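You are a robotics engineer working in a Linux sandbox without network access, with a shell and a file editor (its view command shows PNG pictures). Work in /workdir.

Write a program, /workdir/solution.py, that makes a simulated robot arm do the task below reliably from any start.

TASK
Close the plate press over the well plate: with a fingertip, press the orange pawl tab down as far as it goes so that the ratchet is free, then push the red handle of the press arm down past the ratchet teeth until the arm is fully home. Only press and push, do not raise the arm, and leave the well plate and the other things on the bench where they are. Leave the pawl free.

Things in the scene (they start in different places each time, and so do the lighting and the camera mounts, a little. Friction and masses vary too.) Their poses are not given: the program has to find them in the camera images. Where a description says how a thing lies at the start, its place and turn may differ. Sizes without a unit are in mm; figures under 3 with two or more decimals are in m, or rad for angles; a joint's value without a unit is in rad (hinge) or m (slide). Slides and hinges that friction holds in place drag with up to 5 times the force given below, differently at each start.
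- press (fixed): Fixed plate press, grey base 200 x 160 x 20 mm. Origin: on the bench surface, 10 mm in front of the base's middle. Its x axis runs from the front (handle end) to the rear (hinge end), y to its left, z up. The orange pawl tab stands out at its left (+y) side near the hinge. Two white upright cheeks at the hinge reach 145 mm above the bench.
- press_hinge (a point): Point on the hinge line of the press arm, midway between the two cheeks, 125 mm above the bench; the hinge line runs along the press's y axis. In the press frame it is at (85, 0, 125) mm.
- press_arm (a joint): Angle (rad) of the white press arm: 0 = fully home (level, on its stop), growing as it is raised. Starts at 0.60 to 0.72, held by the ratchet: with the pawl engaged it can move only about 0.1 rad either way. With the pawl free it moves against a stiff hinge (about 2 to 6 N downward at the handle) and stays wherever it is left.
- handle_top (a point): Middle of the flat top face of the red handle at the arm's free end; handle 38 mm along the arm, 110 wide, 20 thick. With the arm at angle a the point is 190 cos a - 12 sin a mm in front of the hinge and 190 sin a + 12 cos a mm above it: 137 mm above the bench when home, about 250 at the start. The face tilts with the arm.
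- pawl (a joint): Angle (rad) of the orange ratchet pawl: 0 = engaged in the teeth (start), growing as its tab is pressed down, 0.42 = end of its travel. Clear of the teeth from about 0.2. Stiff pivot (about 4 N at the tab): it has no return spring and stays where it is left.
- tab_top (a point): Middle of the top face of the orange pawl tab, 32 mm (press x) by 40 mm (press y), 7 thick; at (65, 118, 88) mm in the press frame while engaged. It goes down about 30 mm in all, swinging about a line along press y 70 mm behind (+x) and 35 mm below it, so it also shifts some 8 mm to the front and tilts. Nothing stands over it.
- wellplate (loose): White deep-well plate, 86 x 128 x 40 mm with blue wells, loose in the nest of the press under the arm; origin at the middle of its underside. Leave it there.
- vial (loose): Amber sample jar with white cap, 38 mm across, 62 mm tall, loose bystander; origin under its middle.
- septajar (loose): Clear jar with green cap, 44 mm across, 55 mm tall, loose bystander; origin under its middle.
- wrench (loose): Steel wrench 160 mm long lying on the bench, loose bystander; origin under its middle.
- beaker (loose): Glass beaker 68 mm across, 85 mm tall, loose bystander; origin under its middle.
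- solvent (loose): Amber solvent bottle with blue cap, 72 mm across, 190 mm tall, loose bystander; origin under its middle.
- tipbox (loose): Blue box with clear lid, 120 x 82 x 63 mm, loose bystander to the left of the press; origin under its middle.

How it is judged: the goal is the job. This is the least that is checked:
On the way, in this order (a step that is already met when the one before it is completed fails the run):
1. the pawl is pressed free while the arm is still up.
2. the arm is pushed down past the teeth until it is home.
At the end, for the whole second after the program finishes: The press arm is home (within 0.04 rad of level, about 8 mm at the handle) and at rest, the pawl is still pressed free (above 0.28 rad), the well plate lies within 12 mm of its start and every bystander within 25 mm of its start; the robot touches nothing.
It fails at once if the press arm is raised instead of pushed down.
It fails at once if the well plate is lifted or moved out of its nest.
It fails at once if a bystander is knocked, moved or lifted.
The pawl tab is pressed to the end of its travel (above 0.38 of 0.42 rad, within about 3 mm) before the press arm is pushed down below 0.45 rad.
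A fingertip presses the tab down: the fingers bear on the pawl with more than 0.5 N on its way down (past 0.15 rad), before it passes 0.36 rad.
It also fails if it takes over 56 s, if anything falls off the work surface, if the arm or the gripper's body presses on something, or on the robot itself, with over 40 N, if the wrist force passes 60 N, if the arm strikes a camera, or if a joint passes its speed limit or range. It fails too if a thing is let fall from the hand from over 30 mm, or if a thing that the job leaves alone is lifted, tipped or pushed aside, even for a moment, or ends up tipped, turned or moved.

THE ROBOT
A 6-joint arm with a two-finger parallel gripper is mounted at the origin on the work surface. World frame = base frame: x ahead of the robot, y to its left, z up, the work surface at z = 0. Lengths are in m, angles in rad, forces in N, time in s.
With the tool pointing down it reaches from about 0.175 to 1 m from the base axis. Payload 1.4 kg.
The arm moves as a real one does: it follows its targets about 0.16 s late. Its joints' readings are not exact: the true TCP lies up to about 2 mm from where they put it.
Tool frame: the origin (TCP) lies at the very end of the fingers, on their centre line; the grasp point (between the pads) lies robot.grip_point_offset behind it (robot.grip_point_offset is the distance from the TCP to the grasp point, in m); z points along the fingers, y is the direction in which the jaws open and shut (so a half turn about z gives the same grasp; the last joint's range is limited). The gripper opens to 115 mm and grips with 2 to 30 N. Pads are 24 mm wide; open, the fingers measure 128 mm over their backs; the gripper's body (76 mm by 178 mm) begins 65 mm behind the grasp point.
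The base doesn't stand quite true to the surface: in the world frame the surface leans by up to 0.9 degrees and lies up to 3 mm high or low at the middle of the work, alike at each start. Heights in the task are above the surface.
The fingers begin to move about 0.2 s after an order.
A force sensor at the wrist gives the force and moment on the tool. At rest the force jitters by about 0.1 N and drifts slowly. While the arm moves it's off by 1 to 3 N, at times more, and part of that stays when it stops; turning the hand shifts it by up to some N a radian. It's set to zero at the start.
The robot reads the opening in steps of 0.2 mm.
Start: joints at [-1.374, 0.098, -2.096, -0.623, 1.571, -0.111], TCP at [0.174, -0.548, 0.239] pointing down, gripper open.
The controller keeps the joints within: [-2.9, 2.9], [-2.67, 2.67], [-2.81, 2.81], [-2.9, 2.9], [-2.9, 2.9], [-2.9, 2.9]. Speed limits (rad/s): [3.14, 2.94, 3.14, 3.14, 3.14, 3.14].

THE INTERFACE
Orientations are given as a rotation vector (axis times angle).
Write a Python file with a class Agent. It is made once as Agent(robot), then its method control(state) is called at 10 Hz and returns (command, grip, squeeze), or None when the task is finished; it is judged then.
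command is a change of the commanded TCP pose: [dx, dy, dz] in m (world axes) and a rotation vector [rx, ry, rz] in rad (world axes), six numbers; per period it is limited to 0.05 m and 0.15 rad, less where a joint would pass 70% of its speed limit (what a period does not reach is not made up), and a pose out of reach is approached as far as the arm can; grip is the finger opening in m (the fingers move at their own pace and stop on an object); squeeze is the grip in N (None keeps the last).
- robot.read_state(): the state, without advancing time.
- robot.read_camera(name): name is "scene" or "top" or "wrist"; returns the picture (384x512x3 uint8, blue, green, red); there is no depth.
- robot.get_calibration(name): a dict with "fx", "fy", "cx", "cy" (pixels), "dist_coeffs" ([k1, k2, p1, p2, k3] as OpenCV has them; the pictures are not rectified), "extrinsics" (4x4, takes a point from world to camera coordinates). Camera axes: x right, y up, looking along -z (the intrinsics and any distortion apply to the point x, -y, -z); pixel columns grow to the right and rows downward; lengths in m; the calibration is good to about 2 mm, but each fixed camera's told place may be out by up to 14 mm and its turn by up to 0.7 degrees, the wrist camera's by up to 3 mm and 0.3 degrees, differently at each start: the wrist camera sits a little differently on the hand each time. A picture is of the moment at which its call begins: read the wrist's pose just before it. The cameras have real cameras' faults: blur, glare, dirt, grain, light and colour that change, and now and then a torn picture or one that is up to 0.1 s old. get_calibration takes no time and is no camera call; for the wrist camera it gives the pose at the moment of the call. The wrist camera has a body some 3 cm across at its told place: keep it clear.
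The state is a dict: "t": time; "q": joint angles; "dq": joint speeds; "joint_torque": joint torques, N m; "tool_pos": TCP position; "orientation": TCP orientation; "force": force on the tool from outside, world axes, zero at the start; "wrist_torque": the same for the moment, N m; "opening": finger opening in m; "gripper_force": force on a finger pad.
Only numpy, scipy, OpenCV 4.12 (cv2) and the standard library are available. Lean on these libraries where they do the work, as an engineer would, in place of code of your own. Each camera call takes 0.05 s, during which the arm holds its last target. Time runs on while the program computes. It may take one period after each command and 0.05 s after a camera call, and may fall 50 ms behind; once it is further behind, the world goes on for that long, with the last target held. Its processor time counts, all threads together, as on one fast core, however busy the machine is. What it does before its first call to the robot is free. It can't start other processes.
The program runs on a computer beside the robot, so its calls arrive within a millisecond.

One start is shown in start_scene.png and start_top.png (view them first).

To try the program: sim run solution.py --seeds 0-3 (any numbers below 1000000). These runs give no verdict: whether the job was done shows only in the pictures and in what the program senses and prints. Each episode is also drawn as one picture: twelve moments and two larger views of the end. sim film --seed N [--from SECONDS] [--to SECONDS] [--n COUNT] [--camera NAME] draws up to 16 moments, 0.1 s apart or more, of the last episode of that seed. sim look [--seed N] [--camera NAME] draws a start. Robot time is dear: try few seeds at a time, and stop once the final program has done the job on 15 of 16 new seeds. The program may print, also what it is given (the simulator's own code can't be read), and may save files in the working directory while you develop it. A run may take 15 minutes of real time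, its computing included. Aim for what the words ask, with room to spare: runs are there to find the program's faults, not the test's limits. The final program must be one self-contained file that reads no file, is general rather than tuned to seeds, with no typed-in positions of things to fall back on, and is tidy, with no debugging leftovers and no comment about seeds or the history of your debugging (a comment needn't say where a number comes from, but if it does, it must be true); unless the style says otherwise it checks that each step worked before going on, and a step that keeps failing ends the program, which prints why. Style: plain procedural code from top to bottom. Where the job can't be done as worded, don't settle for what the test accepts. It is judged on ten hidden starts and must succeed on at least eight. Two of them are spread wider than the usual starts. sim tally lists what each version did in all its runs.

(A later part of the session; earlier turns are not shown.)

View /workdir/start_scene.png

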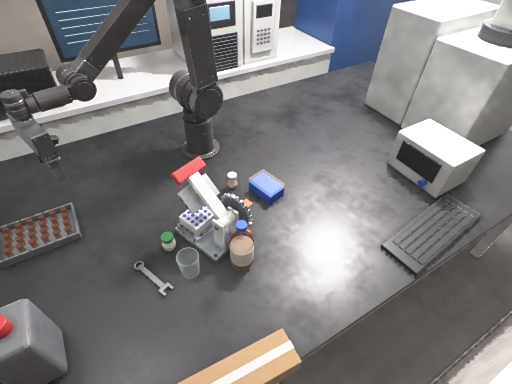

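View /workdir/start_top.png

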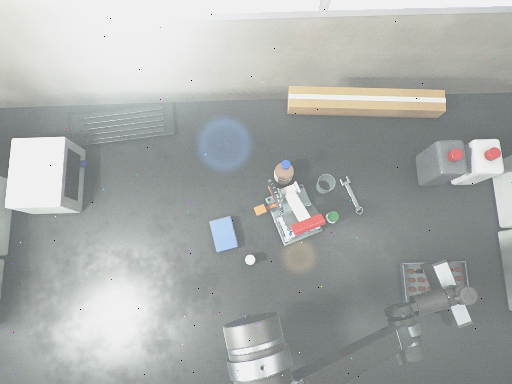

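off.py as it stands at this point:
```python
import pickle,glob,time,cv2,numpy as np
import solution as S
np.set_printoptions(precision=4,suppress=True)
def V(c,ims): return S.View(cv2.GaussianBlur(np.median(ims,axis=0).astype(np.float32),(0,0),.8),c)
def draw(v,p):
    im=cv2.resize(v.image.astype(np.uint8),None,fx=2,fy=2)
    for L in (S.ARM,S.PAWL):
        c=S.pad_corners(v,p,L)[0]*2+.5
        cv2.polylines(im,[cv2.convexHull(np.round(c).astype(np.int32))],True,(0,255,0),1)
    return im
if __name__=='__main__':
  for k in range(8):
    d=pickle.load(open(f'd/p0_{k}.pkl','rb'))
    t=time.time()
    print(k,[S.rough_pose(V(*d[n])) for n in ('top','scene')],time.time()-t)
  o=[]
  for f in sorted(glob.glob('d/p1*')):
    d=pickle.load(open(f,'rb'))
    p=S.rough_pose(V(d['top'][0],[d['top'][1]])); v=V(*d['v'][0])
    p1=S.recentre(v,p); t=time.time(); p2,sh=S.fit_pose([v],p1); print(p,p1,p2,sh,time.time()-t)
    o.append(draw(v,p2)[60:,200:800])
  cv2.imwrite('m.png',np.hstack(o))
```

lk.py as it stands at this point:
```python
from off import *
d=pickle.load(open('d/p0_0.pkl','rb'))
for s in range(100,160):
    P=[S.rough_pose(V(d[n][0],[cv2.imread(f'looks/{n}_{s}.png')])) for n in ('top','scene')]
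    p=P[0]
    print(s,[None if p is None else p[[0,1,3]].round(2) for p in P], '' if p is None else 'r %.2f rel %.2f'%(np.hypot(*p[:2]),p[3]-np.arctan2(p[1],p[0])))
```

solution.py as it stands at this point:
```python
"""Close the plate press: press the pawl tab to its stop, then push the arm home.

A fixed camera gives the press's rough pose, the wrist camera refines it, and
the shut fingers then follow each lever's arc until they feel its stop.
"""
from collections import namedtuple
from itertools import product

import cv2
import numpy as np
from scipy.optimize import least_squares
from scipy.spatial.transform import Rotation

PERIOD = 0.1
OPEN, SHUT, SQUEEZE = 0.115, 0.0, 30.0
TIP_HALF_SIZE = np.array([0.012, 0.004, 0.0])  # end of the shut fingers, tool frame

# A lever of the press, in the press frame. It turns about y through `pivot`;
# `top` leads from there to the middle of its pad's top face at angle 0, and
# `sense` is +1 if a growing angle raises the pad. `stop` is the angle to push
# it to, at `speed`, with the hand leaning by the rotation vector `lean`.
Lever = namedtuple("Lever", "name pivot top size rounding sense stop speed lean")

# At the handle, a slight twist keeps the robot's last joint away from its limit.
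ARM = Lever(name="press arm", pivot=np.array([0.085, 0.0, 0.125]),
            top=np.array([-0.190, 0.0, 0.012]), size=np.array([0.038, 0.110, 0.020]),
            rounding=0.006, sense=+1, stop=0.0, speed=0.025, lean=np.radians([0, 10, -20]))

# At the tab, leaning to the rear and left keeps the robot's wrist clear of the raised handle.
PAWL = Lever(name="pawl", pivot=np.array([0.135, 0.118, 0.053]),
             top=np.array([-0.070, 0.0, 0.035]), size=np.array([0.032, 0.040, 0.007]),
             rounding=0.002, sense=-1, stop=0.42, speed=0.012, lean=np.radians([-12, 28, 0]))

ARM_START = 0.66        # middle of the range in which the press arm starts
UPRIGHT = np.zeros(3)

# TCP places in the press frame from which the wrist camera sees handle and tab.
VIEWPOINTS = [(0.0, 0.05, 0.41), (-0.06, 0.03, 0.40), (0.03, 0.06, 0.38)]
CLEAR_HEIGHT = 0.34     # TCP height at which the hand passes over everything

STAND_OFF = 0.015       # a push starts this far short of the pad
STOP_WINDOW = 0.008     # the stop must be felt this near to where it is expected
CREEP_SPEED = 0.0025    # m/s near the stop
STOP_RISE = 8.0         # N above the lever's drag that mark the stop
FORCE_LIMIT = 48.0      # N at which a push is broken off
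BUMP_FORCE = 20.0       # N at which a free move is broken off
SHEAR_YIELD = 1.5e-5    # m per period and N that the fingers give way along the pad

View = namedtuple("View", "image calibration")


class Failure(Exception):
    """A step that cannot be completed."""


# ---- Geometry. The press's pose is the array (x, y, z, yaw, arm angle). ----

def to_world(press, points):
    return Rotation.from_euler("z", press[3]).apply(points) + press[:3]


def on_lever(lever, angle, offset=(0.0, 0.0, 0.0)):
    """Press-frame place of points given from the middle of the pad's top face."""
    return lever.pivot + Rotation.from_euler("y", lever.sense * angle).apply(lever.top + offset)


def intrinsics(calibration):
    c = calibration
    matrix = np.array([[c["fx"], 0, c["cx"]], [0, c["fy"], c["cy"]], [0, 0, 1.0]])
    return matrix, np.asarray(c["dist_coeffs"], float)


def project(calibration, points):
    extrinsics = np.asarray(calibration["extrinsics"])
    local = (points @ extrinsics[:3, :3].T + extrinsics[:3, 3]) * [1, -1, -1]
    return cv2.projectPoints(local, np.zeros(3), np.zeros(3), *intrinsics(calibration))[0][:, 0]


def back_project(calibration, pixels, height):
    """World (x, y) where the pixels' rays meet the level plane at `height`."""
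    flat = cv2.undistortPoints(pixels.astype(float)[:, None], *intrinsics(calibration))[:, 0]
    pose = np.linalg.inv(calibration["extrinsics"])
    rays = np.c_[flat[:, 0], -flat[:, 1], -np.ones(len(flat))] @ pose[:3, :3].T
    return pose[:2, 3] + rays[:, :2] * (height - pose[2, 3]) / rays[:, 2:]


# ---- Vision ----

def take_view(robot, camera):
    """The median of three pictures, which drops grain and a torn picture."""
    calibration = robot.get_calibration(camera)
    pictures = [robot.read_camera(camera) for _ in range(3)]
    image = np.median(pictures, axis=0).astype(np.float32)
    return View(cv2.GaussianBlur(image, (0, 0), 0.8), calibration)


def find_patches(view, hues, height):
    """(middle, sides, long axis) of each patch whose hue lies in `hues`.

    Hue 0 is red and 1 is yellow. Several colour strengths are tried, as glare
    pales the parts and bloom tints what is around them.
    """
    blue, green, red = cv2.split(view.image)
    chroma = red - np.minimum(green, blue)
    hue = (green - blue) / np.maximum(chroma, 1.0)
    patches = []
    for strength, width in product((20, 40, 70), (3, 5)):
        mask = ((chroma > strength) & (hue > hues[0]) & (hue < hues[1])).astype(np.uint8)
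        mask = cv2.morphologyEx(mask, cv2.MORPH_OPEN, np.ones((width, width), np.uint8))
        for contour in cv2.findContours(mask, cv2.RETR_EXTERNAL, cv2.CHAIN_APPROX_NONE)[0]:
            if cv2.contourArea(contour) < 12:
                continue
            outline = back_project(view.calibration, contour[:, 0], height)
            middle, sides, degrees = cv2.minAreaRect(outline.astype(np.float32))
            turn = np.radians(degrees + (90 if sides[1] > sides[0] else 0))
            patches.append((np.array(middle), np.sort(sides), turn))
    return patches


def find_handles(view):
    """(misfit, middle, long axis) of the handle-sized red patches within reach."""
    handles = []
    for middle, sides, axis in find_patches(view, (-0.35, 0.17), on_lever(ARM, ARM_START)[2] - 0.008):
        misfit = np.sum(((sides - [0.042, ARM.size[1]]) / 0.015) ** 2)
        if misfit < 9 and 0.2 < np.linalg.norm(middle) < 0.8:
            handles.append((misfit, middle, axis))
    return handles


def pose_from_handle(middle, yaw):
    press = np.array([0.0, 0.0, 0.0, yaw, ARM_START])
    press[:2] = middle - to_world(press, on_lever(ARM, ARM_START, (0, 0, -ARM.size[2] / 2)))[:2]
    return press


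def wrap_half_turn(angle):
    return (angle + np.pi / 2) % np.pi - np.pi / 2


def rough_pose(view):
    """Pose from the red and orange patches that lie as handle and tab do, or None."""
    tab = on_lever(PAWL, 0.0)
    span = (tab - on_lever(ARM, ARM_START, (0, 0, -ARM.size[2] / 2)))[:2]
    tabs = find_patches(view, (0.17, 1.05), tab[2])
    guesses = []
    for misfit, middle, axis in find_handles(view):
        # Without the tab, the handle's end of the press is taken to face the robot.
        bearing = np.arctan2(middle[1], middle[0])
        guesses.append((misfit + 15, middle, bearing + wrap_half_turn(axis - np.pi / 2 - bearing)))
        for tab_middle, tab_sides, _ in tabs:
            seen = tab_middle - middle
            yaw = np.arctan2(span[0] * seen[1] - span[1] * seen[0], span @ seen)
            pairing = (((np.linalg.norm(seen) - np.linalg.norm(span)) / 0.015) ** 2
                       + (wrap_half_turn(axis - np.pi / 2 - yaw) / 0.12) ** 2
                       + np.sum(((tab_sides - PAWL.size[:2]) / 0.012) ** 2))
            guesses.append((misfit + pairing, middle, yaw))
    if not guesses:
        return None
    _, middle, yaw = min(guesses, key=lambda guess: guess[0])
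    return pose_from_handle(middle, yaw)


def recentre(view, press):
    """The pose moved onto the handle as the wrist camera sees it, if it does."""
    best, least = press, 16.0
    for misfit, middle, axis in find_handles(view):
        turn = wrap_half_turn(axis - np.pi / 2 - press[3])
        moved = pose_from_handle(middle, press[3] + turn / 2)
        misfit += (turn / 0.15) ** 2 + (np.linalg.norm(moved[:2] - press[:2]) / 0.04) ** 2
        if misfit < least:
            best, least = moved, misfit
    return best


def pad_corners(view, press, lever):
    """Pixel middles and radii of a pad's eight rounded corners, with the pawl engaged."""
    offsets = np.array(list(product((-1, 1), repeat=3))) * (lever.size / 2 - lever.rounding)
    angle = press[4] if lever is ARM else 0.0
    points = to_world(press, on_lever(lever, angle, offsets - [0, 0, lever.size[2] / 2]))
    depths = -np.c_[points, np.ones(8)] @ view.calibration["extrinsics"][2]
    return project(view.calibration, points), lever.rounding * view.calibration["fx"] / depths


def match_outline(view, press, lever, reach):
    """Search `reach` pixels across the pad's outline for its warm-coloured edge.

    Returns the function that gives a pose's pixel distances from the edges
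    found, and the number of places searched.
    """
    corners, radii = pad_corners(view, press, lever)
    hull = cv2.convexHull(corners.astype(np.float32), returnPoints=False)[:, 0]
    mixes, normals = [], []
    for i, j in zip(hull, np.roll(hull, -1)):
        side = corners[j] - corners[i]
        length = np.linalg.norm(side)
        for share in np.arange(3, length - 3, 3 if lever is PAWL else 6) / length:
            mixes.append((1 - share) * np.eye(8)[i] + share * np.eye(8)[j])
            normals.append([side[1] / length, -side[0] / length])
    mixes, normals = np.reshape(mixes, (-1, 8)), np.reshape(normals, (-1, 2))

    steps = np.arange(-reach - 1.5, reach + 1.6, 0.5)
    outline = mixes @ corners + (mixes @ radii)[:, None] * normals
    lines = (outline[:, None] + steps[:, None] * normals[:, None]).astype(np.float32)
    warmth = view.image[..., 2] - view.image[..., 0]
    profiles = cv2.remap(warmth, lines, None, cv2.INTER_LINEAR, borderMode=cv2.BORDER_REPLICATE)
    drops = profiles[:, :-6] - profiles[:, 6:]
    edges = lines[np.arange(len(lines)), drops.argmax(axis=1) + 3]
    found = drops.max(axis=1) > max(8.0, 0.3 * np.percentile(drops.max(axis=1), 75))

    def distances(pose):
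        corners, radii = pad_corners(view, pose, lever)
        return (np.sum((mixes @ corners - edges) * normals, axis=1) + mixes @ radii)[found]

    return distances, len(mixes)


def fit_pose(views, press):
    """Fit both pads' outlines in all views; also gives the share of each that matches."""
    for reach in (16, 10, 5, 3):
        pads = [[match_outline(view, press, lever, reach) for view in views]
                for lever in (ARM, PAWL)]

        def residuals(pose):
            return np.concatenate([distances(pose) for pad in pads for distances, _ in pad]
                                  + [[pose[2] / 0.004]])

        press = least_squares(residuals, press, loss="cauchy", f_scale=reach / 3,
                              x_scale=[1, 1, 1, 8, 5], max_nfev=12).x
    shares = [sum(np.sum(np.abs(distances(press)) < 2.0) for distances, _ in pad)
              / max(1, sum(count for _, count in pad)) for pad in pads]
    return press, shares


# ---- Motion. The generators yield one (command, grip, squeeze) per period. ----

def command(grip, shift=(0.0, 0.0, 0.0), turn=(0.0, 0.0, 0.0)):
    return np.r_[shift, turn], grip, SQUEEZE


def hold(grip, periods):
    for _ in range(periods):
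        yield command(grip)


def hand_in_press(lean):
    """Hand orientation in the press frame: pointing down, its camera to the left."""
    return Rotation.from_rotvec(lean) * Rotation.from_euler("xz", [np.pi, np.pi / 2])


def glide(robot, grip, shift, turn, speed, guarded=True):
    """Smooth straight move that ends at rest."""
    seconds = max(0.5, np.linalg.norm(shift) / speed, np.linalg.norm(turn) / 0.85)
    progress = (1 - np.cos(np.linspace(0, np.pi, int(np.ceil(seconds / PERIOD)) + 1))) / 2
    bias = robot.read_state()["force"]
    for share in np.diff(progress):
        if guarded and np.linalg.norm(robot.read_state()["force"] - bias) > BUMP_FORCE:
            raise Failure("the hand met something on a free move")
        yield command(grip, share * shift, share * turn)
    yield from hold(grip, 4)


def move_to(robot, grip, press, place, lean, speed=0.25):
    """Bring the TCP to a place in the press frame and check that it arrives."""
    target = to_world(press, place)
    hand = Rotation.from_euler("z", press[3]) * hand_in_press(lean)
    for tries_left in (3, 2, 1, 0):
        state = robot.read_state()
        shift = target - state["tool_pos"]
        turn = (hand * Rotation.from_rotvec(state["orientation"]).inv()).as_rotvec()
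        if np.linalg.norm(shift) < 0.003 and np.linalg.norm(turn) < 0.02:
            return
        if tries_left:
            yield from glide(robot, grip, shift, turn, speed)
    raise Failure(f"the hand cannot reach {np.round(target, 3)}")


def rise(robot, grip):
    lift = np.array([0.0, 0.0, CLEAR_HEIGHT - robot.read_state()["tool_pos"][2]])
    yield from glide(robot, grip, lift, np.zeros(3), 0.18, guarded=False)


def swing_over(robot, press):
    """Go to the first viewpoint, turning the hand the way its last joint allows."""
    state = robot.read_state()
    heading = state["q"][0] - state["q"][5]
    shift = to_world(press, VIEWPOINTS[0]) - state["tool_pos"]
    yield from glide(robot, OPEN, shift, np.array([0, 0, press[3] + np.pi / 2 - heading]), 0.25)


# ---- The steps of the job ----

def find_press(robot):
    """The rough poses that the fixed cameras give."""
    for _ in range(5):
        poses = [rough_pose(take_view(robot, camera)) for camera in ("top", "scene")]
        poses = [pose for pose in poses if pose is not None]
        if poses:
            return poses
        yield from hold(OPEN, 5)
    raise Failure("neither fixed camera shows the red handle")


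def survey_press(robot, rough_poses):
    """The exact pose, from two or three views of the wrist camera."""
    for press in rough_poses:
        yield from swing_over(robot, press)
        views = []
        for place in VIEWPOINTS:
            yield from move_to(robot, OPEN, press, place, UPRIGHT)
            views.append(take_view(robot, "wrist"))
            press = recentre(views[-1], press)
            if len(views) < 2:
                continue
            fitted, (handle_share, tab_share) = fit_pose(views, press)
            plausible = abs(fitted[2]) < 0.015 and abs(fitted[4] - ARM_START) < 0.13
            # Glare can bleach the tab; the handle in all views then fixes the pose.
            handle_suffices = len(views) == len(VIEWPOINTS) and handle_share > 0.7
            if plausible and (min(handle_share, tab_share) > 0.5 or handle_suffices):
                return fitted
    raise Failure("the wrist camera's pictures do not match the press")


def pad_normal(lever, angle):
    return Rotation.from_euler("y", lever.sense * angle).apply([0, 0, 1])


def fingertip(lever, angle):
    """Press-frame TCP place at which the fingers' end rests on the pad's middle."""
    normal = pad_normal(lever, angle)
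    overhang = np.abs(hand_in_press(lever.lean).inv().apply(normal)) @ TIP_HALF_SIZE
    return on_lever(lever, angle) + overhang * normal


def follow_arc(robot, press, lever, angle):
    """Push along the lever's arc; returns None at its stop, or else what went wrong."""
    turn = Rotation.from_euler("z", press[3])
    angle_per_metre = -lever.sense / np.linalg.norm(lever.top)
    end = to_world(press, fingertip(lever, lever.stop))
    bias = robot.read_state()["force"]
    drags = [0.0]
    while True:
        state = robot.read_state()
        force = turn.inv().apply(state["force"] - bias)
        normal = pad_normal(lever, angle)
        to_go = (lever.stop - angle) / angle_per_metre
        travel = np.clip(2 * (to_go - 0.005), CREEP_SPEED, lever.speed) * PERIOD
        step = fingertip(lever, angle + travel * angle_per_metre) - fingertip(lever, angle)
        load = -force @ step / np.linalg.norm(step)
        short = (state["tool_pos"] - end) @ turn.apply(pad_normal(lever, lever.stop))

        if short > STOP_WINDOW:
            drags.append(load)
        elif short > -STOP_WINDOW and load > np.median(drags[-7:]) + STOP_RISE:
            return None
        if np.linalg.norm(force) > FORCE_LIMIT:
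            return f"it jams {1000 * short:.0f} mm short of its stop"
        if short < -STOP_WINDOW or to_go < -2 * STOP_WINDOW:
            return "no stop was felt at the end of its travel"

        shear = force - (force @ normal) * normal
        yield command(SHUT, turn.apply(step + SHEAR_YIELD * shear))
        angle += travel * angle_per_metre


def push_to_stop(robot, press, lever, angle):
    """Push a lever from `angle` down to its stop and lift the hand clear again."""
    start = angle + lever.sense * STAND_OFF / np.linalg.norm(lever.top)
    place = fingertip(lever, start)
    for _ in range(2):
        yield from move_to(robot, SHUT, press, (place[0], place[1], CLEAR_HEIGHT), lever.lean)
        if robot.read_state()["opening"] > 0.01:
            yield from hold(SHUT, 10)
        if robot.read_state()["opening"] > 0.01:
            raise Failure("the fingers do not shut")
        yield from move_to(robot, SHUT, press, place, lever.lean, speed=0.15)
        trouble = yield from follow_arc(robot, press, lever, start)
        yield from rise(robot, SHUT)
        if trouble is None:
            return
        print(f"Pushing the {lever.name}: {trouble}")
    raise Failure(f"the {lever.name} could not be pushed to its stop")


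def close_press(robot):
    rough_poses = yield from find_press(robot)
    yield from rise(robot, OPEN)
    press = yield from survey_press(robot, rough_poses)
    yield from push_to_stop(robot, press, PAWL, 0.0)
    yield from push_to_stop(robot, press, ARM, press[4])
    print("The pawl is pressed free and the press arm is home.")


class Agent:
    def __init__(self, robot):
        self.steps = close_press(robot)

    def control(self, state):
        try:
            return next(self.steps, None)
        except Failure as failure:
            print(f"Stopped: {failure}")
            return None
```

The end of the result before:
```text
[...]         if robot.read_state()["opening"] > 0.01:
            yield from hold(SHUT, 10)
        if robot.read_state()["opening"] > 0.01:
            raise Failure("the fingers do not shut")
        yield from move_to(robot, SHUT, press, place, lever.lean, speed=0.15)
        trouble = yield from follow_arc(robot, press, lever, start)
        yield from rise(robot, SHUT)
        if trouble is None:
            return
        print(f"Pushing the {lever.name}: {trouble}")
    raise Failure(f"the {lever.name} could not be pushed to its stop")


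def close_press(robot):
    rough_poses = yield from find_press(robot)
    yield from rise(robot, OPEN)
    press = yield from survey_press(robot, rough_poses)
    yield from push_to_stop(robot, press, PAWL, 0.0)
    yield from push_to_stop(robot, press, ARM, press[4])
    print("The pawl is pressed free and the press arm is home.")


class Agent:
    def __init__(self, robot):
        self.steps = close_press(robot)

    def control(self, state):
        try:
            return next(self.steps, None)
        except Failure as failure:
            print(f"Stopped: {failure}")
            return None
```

```bash
cd /workdir; python3 - <<'E'
s=open('solution.py').read()
s=s.replace('''    for middle, sides, axis in find_patches(view, (-0.35, 0.17), on_lever(ARM, ARM_START)[2] - 0.008):
''','''    height = on_lever(ARM, ARM_START, (0, 0, -ARM.size[2] / 2))[2]
    for middle, sides, axis in find_patches(view, (-0.35, 0.17), height):
''')
s=s.replace("on_lever(ARM, ARM_START, (0, 0, -ARM.size[2] / 2))","handle_middle()")
s=s.replace('''def intrinsics(''','''def handle_middle():
    """Press-frame middle of the handle's body at a usual start."""
    return on_lever(ARM, ARM_START, (0, 0, -ARM.size[2] / 2))


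def intrinsics(''')
s=s.replace('''    height = handle_middle()[2]
    for middle, sides, axis in find_patches(view, (-0.35, 0.17), height):''','''    for middle, sides, axis in find_patches(view, (-0.35, 0.17), handle_middle()[2]):''')
open('solution.py','w').write(s)
E
cat > stress.py <<'E'
from off import *
rng=np.random.default_rng(0)
for mode in ('plain','bleach','noise','bright'):
  errs=[];rej=0
  for f in sorted(glob.glob('d/r_*')):
    d=pickle.load(open(f,'rb')); P=d['press']
    for k in range(6):
        vs=[]
        for n,im,c in [v for v in d['views'] if v[0]=='wrist'][:2]:
            im=im.astype(np.float32); v=S.View(im,c)
            if mode=='bleach':
                u=S.pad_corners(v,P,S.PAWL)[0].mean(0).astype(int); im[max(0,u[1]-45):u[1]+45,u[0]-45:u[0]+45]=255
            if mode=='noise': im+=cv2.GaussianBlur(rng.normal(0,18,im.shape).astype(np.float32),(0,0),.8)
            if mode=='bright': im[:]=np.minimum(255,im*1.5+60)
            vs.append(v)
        p=P+np.r_[rng.uniform(-.035,.035,2),0,rng.uniform(-.15,.15),0]; p[2]=0;p[4]=.66
        for v in vs: p=S.recentre(v,p)
        q,sh=S.fit_pose(vs,p)
        ok=abs(q[2])<.015 and abs(q[4]-.66)<.13 and (min(sh)>.5 or sh[0]>.7)
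        if not ok: rej+=1; continue
        errs.append(np.abs(S.to_world(q,S.on_lever(S.PAWL,0))-S.to_world(P,S.on_lever(S.PAWL,0)))*1e3)
  print(mode,len(errs),'rejected',rej,'max tab err',np.max(errs,0).round(1))
E
python3 stress.py; python3 lk.py | grep -c None
```

```text
plain 48 rejected 0 max tab err [0.1 0.1 0.1]
bleach 44 rejected 4 max tab err [4.  2.8 4.1]
noise 48 rejected 0 max tab err [0.2 0.2 0.3]
bright 42 rejected 6 max tab err [2.2 0.6 1.5]
2
```

```bash
cd /workdir; sim run solution.py --seeds 7000-7007
```

```text
seed 7000: ran (31.2 s)
  peaks (forces smoothed over 0.04 s; joint_speed as a share of its limit): {'wrist_N': 26.64, 'joint_speed': 0.46}
  printed:
    The pawl is pressed free and the press arm is home.
seed 7001: ran (30.6 s)
  peaks (forces smoothed over 0.04 s; joint_speed as a share of its limit): {'wrist_N': 24.89, 'joint_speed': 0.5}
  printed:
    The pawl is pressed free and the press arm is home.
seed 7002: ran (31.0 s)
  peaks (forces smoothed over 0.04 s; joint_speed as a share of its limit): {'wrist_N': 18.12, 'joint_speed': 0.46}
  printed:
    The pawl is pressed free and the press arm is home.
seed 7003: ran (32.1 s)
  peaks (forces smoothed over 0.04 s; joint_speed as a share of its limit): {'wrist_N': 18.22, 'joint_speed': 0.46}
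  printed:
    The pawl is pressed free and the press arm is home.
seed 7004: ran (32.1 s)
  peaks (forces smoothed over 0.04 s; joint_speed as a share of its limit): {'wrist_N': 24.61, 'joint_speed': 0.41}
  printed:
    The pawl is pressed free and the press arm is home.
seed 7005: ran (33.7 s)
  peaks (forces smoothed over 0.04 s; joint_speed as a share of its limit): {'wrist_N': 25.26, 'joint_speed': 0.47}
  printed:
    The pawl is pressed free and the press arm is home.
seed 7006: ran (34.4 s)
  peaks (forces smoothed over 0.04 s; joint_speed as a share of its limit): {'wrist_N': 25.44, 'joint_speed': 0.45}
  printed:
    The pawl is pressed free and the press arm is home.
seed 7007: ran (30.7 s)
  peaks (forces smoothed over 0.04 s; joint_speed as a share of its limit): {'wrist_N': 24.44, 'joint_speed': 0.49}
  printed:
    The pawl is pressed free and the press arm is home.
seed 7000 drawn, picture: /workdir/pics/film_29_7000.png
seed 7001 drawn, picture: /workdir/pics/film_29_7001.png
seed 7002 drawn, picture: /workdir/pics/film_29_7002.png
seed 7003 drawn, picture: /workdir/pics/film_29_7003.png
seed 7004 drawn, picture: /workdir/pics/film_29_7004.png
seed 7005 drawn, picture: /workdir/pics/film_29_7005.png
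seed 7006 drawn, picture: /workdir/pics/film_29_7006.png
seed 7007 drawn, picture: /workdir/pics/film_29_7007.png
8 run
```

```bash
cd /workdir; cat > sheet.py <<'E'
import cv2,glob,sys,numpy as np
t=[]
for s in range(int(sys.argv[1]),int(sys.argv[1])+8):
    im=cv2.imread(glob.glob(f'pics/film_*_{s}.png')[0])
    a=cv2.resize(im[40:200,60:260],(400,320),interpolation=cv2.INTER_CUBIC); b=cv2.resize(im[490:650,960:1160],(400,320),interpolation=cv2.INTER_CUBIC)
    t.append(np.hstack([a,b,cv2.resize(im[675:,:600],(427,320))]))
cv2.imwrite('m.png',np.hstack([np.vstack(t[:4]),np.vstack(t[4:])]))
E
python3 sheet.py 7000
```

View /workdir/m.png

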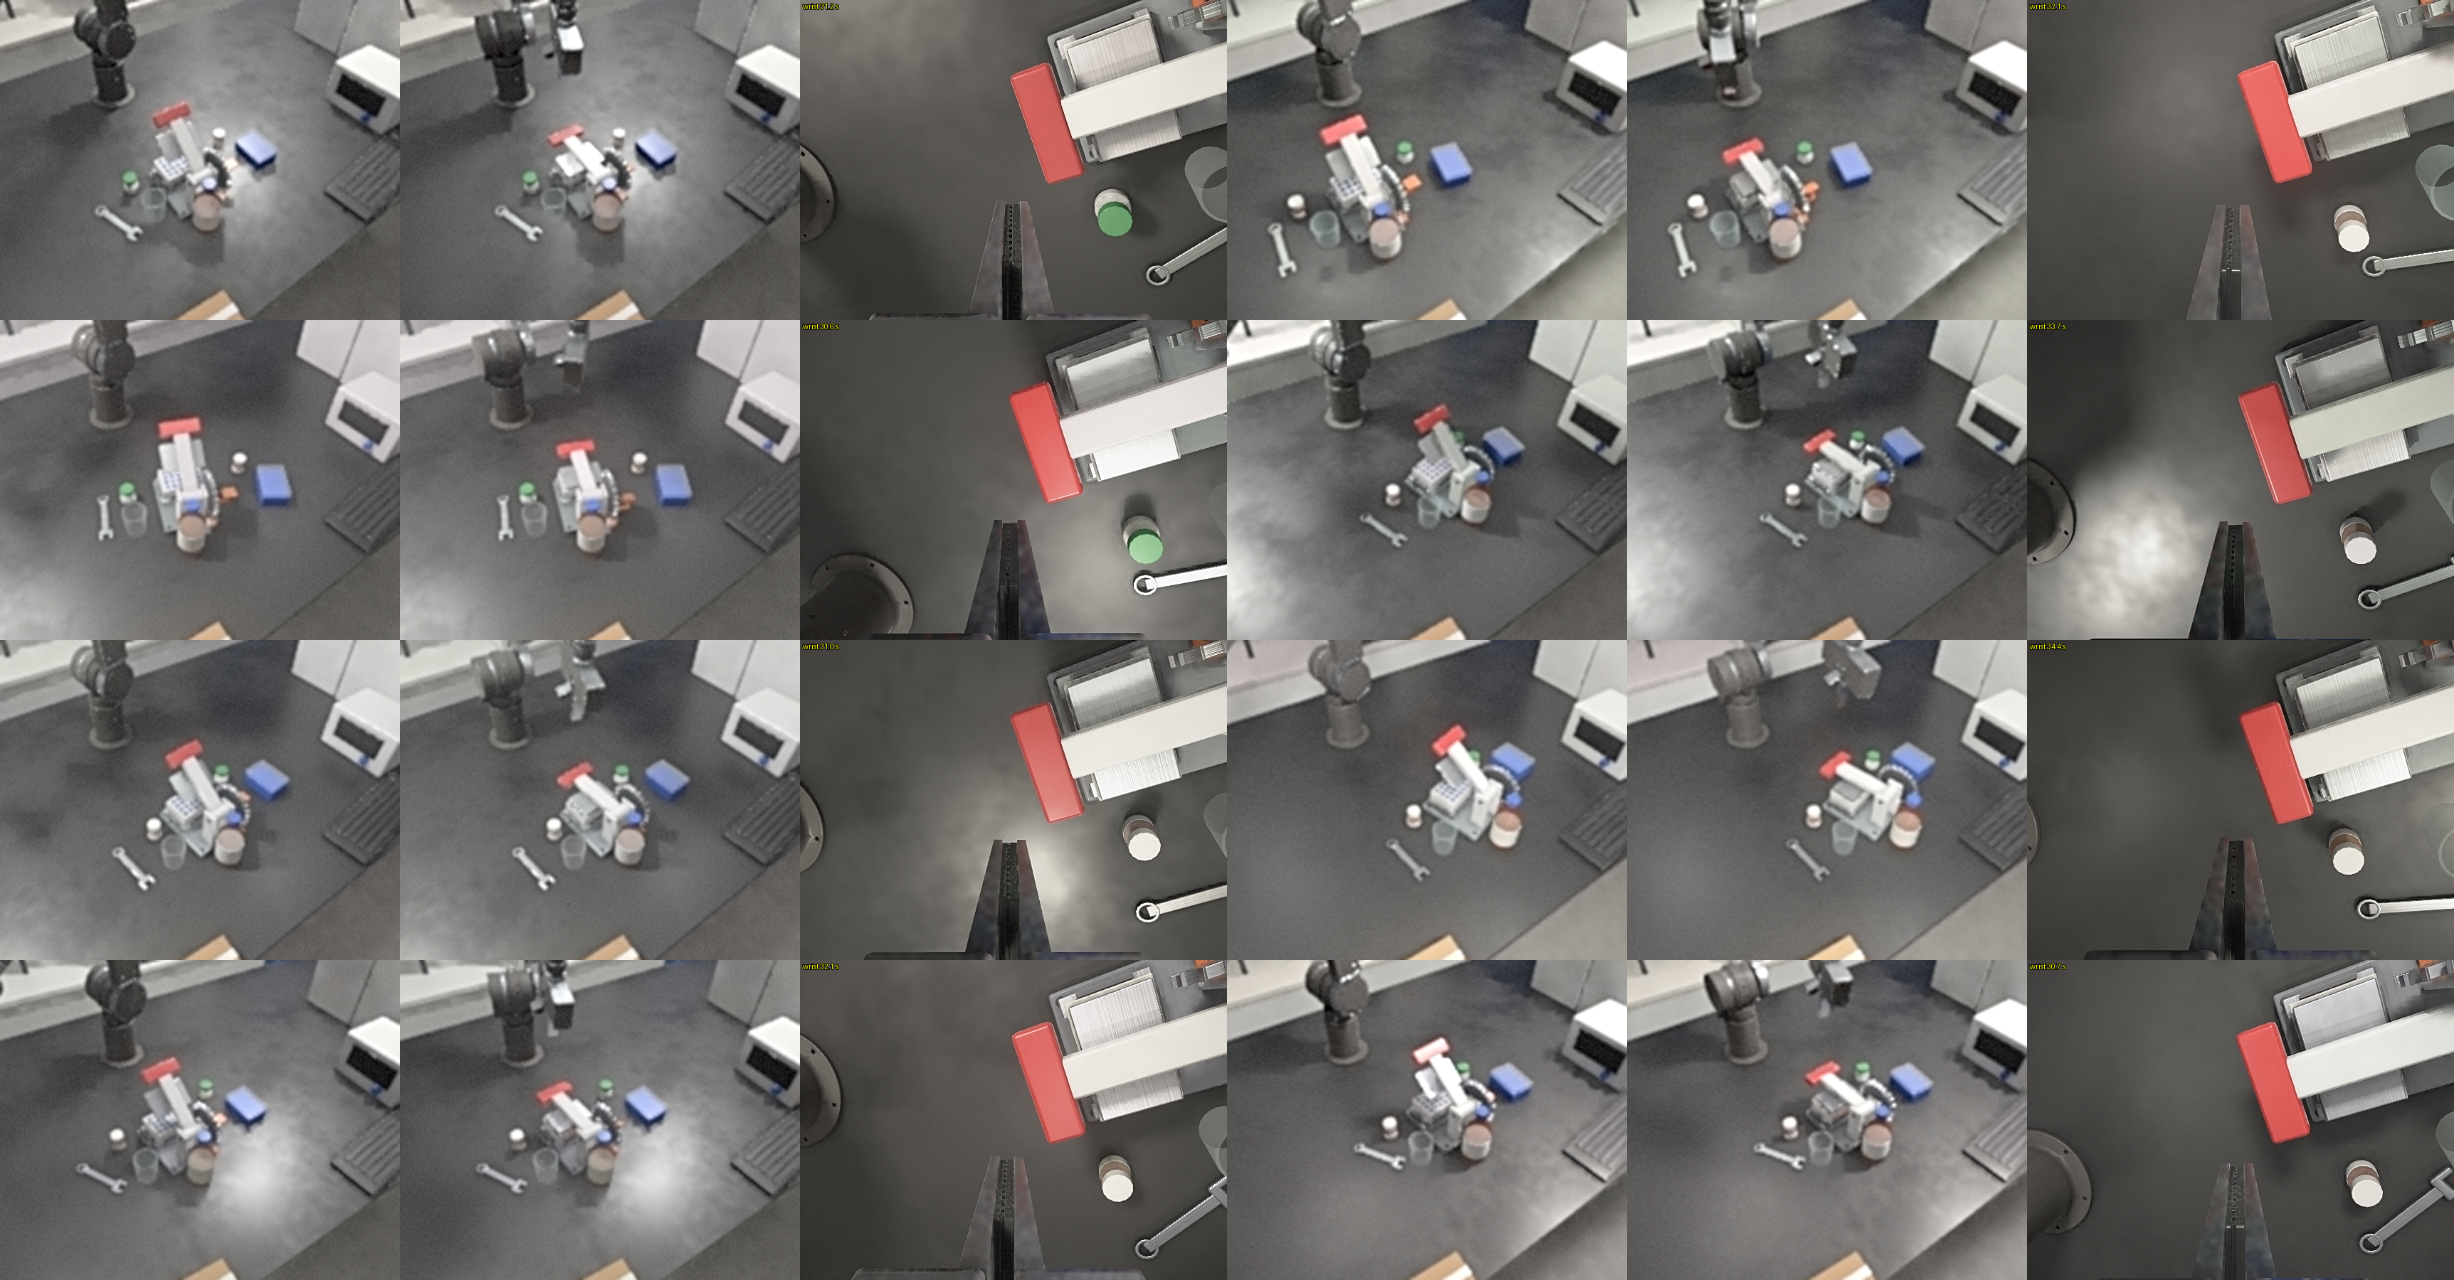

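```bash
cd /workdir; sim run solution.py --seeds 7008-7015 | grep -v drawn; python3 sheet.py 7008; sim tally
```

View /workdir/m.png

```text
seed 7008: ran (30.8 s)
  peaks (forces smoothed over 0.04 s; joint_speed as a share of its limit): {'wrist_N': 17.49, 'joint_speed': 0.5}
  printed:
    The pawl is pressed free and the press arm is home.
seed 7009: ran (34.4 s)
  peaks (forces smoothed over 0.04 s; joint_speed as a share of its limit): {'wrist_N': 24.26, 'joint_speed': 0.46}
  printed:
    The pawl is pressed free and the press arm is home.
seed 7010: ran (32.9 s)
  peaks (forces smoothed over 0.04 s; joint_speed as a share of its limit): {'wrist_N': 23.92, 'joint_speed': 0.44}
  printed:
    The pawl is pressed free and the press arm is home.
seed 7011: ran (32.2 s)
  peaks (forces smoothed over 0.04 s; joint_speed as a share of its limit): {'wrist_N': 19.27, 'joint_speed': 0.48}
  printed:
    The pawl is pressed free and the press arm is home.
seed 7012: ran (32.9 s)
  peaks (forces smoothed over 0.04 s; joint_speed as a share of its limit): {'wrist_N': 16.97, 'joint_speed': 0.5}
  printed:
    The pawl is pressed free and the press arm is home.
seed 7013: ran (31.7 s)
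  peaks (forces smoothed over 0.04 s; joint_speed as a share of its limit): {'wrist_N': 24.01, 'joint_speed': 0.5}
  printed:
    The pawl is pressed free and the press arm is home.
seed 7014: ran (33.35 s, 0.05 s of it while the program computed)
  peaks (forces smoothed over 0.04 s; joint_speed as a share of its limit): {'wrist_N': 25.89, 'joint_speed': 0.44}
  printed:
    The pawl is pressed free and the press arm is home.
seed 7015: ran (33.7 s)
  peaks (forces smoothed over 0.04 s; joint_speed as a share of its limit): {'wrist_N': 23.41, 'joint_speed': 0.5}
  printed:
    The pawl is pressed free and the press arm is home.
8 run
version 1, probe0.py: 8 runs, on seeds 0-7; peak wrist force 0 N, highest fall 0 mm, largest shift of a thing to be left alone 0 mm
version 2, probe1.py: 4 runs, on seeds 0-3; peak wrist force 1 N, highest fall 0 mm, largest shift of a thing to be left alone 0 mm
version 3, dev.py: 2 runs, on seeds 0-1; peak wrist force 36 N, highest fall 0 mm, largest shift of a thing to be left alone 0 mm
version 4, dev.py: 4 runs, on seeds 111,131,142,159; peak wrist force 21 N, highest fall 0 mm, largest shift of a thing to be left alone 0 mm
version 5, dev.py: 3 runs, on seeds 0,103,138; peak wrist force 26 N, highest fall 0 mm, largest shift of a thing to be left alone 0 mm
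version 6, solution.py as it stands: 16 runs, on seeds 7000-7015; peak wrist force 27 N, highest fall 0 mm, largest shift of a thing to be left alone 0 mm
```

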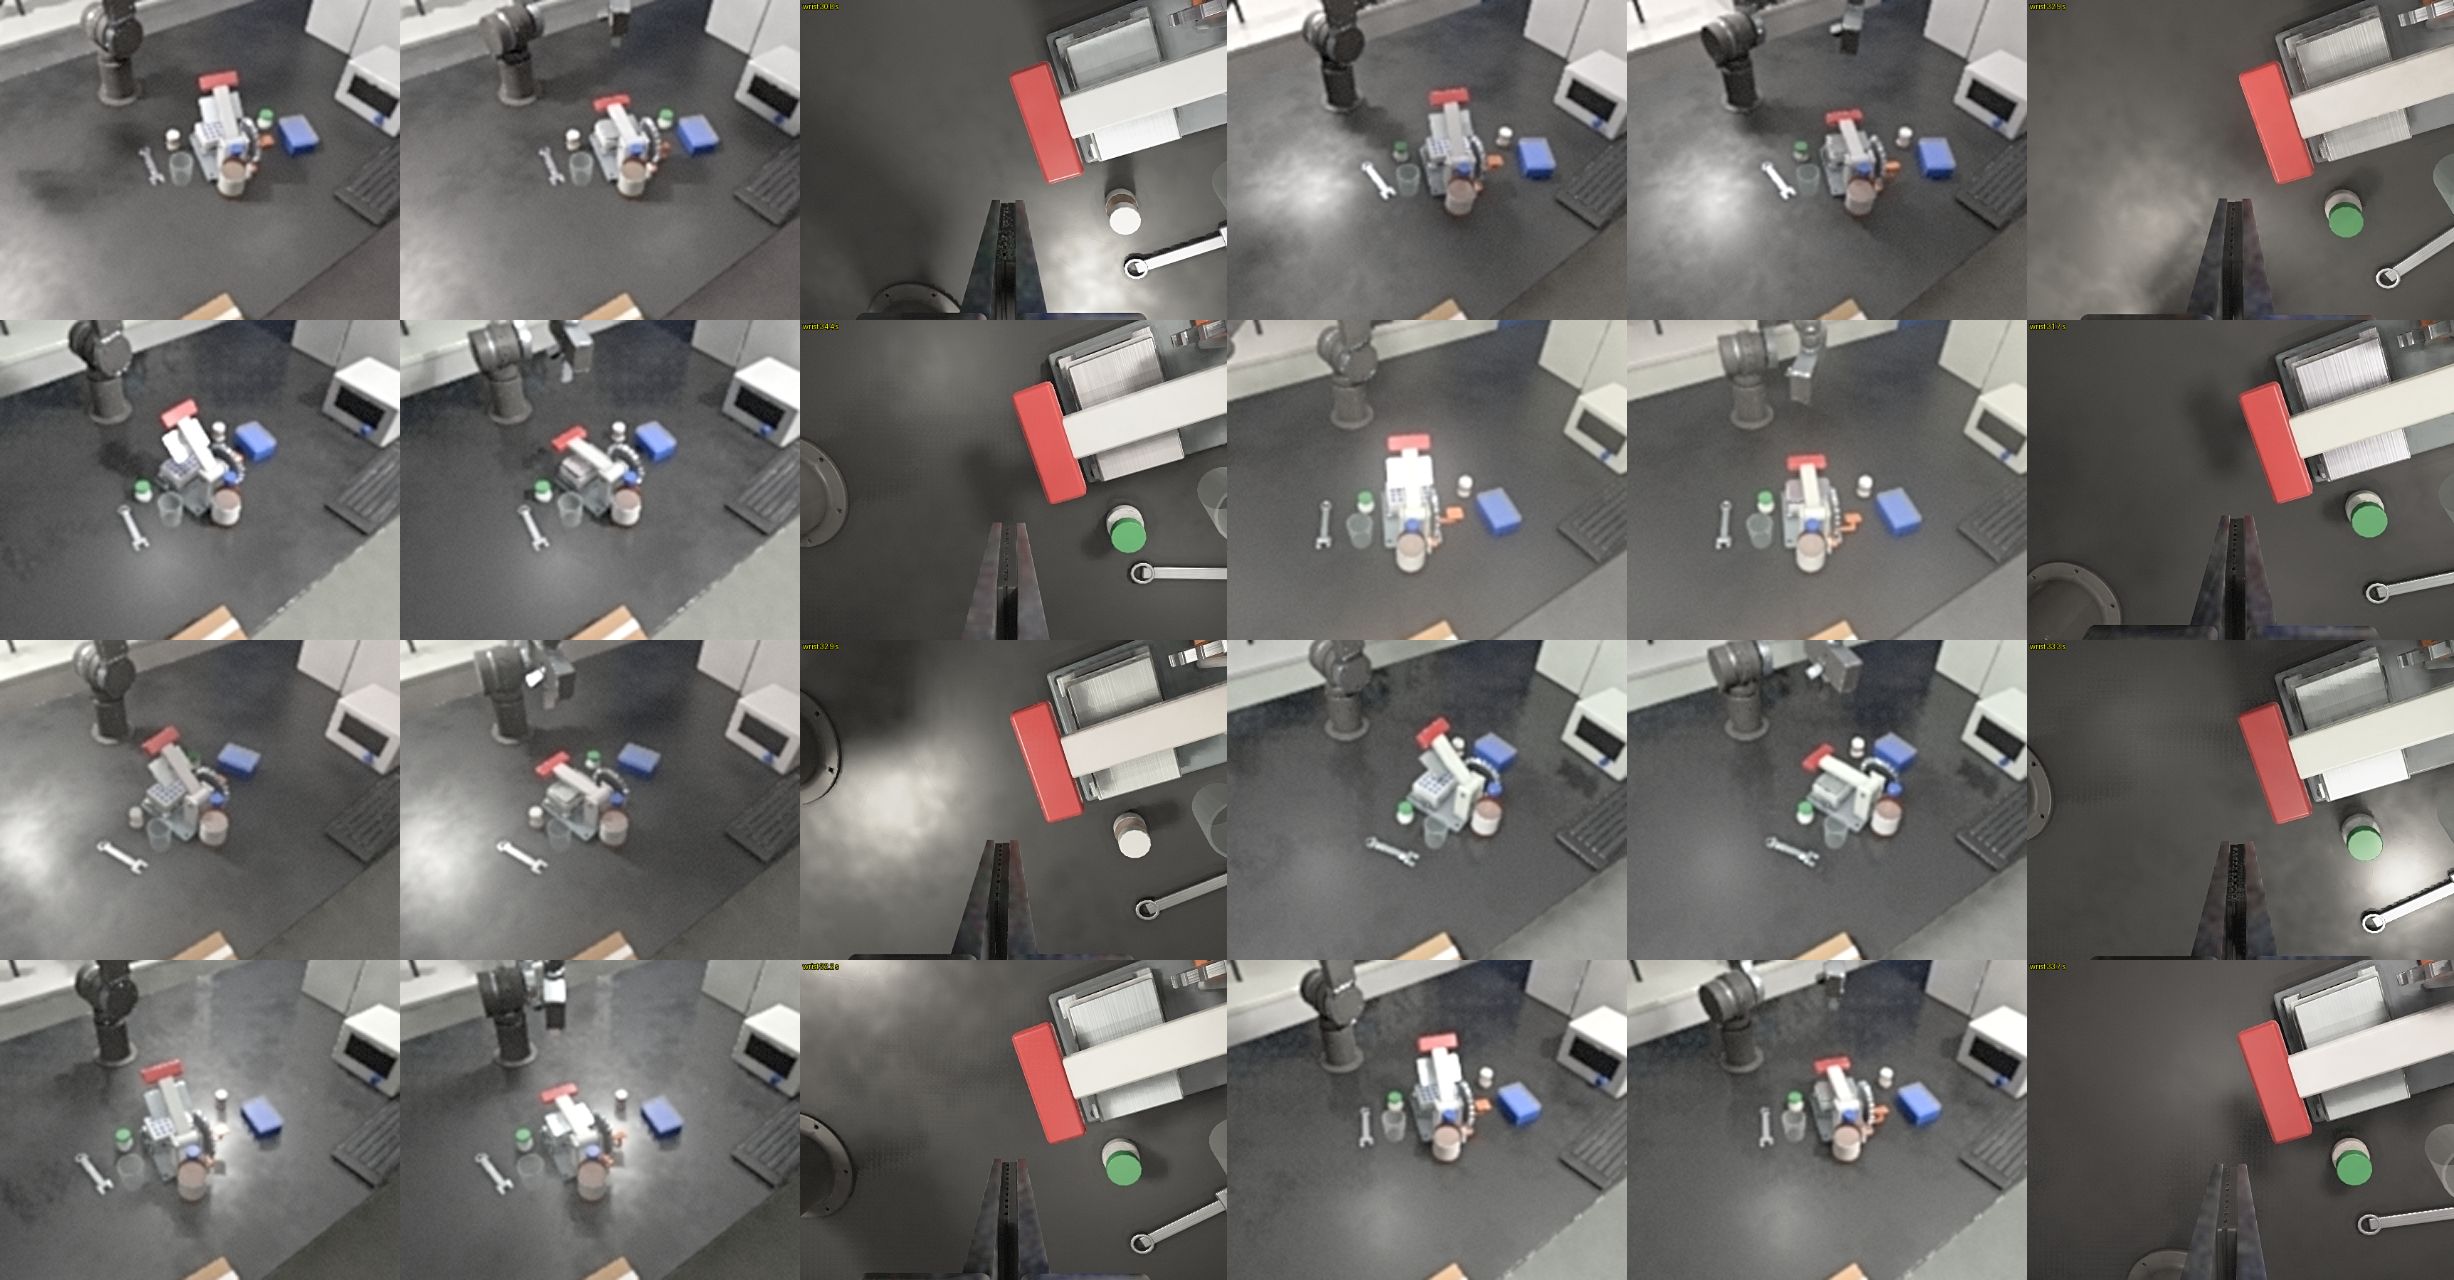

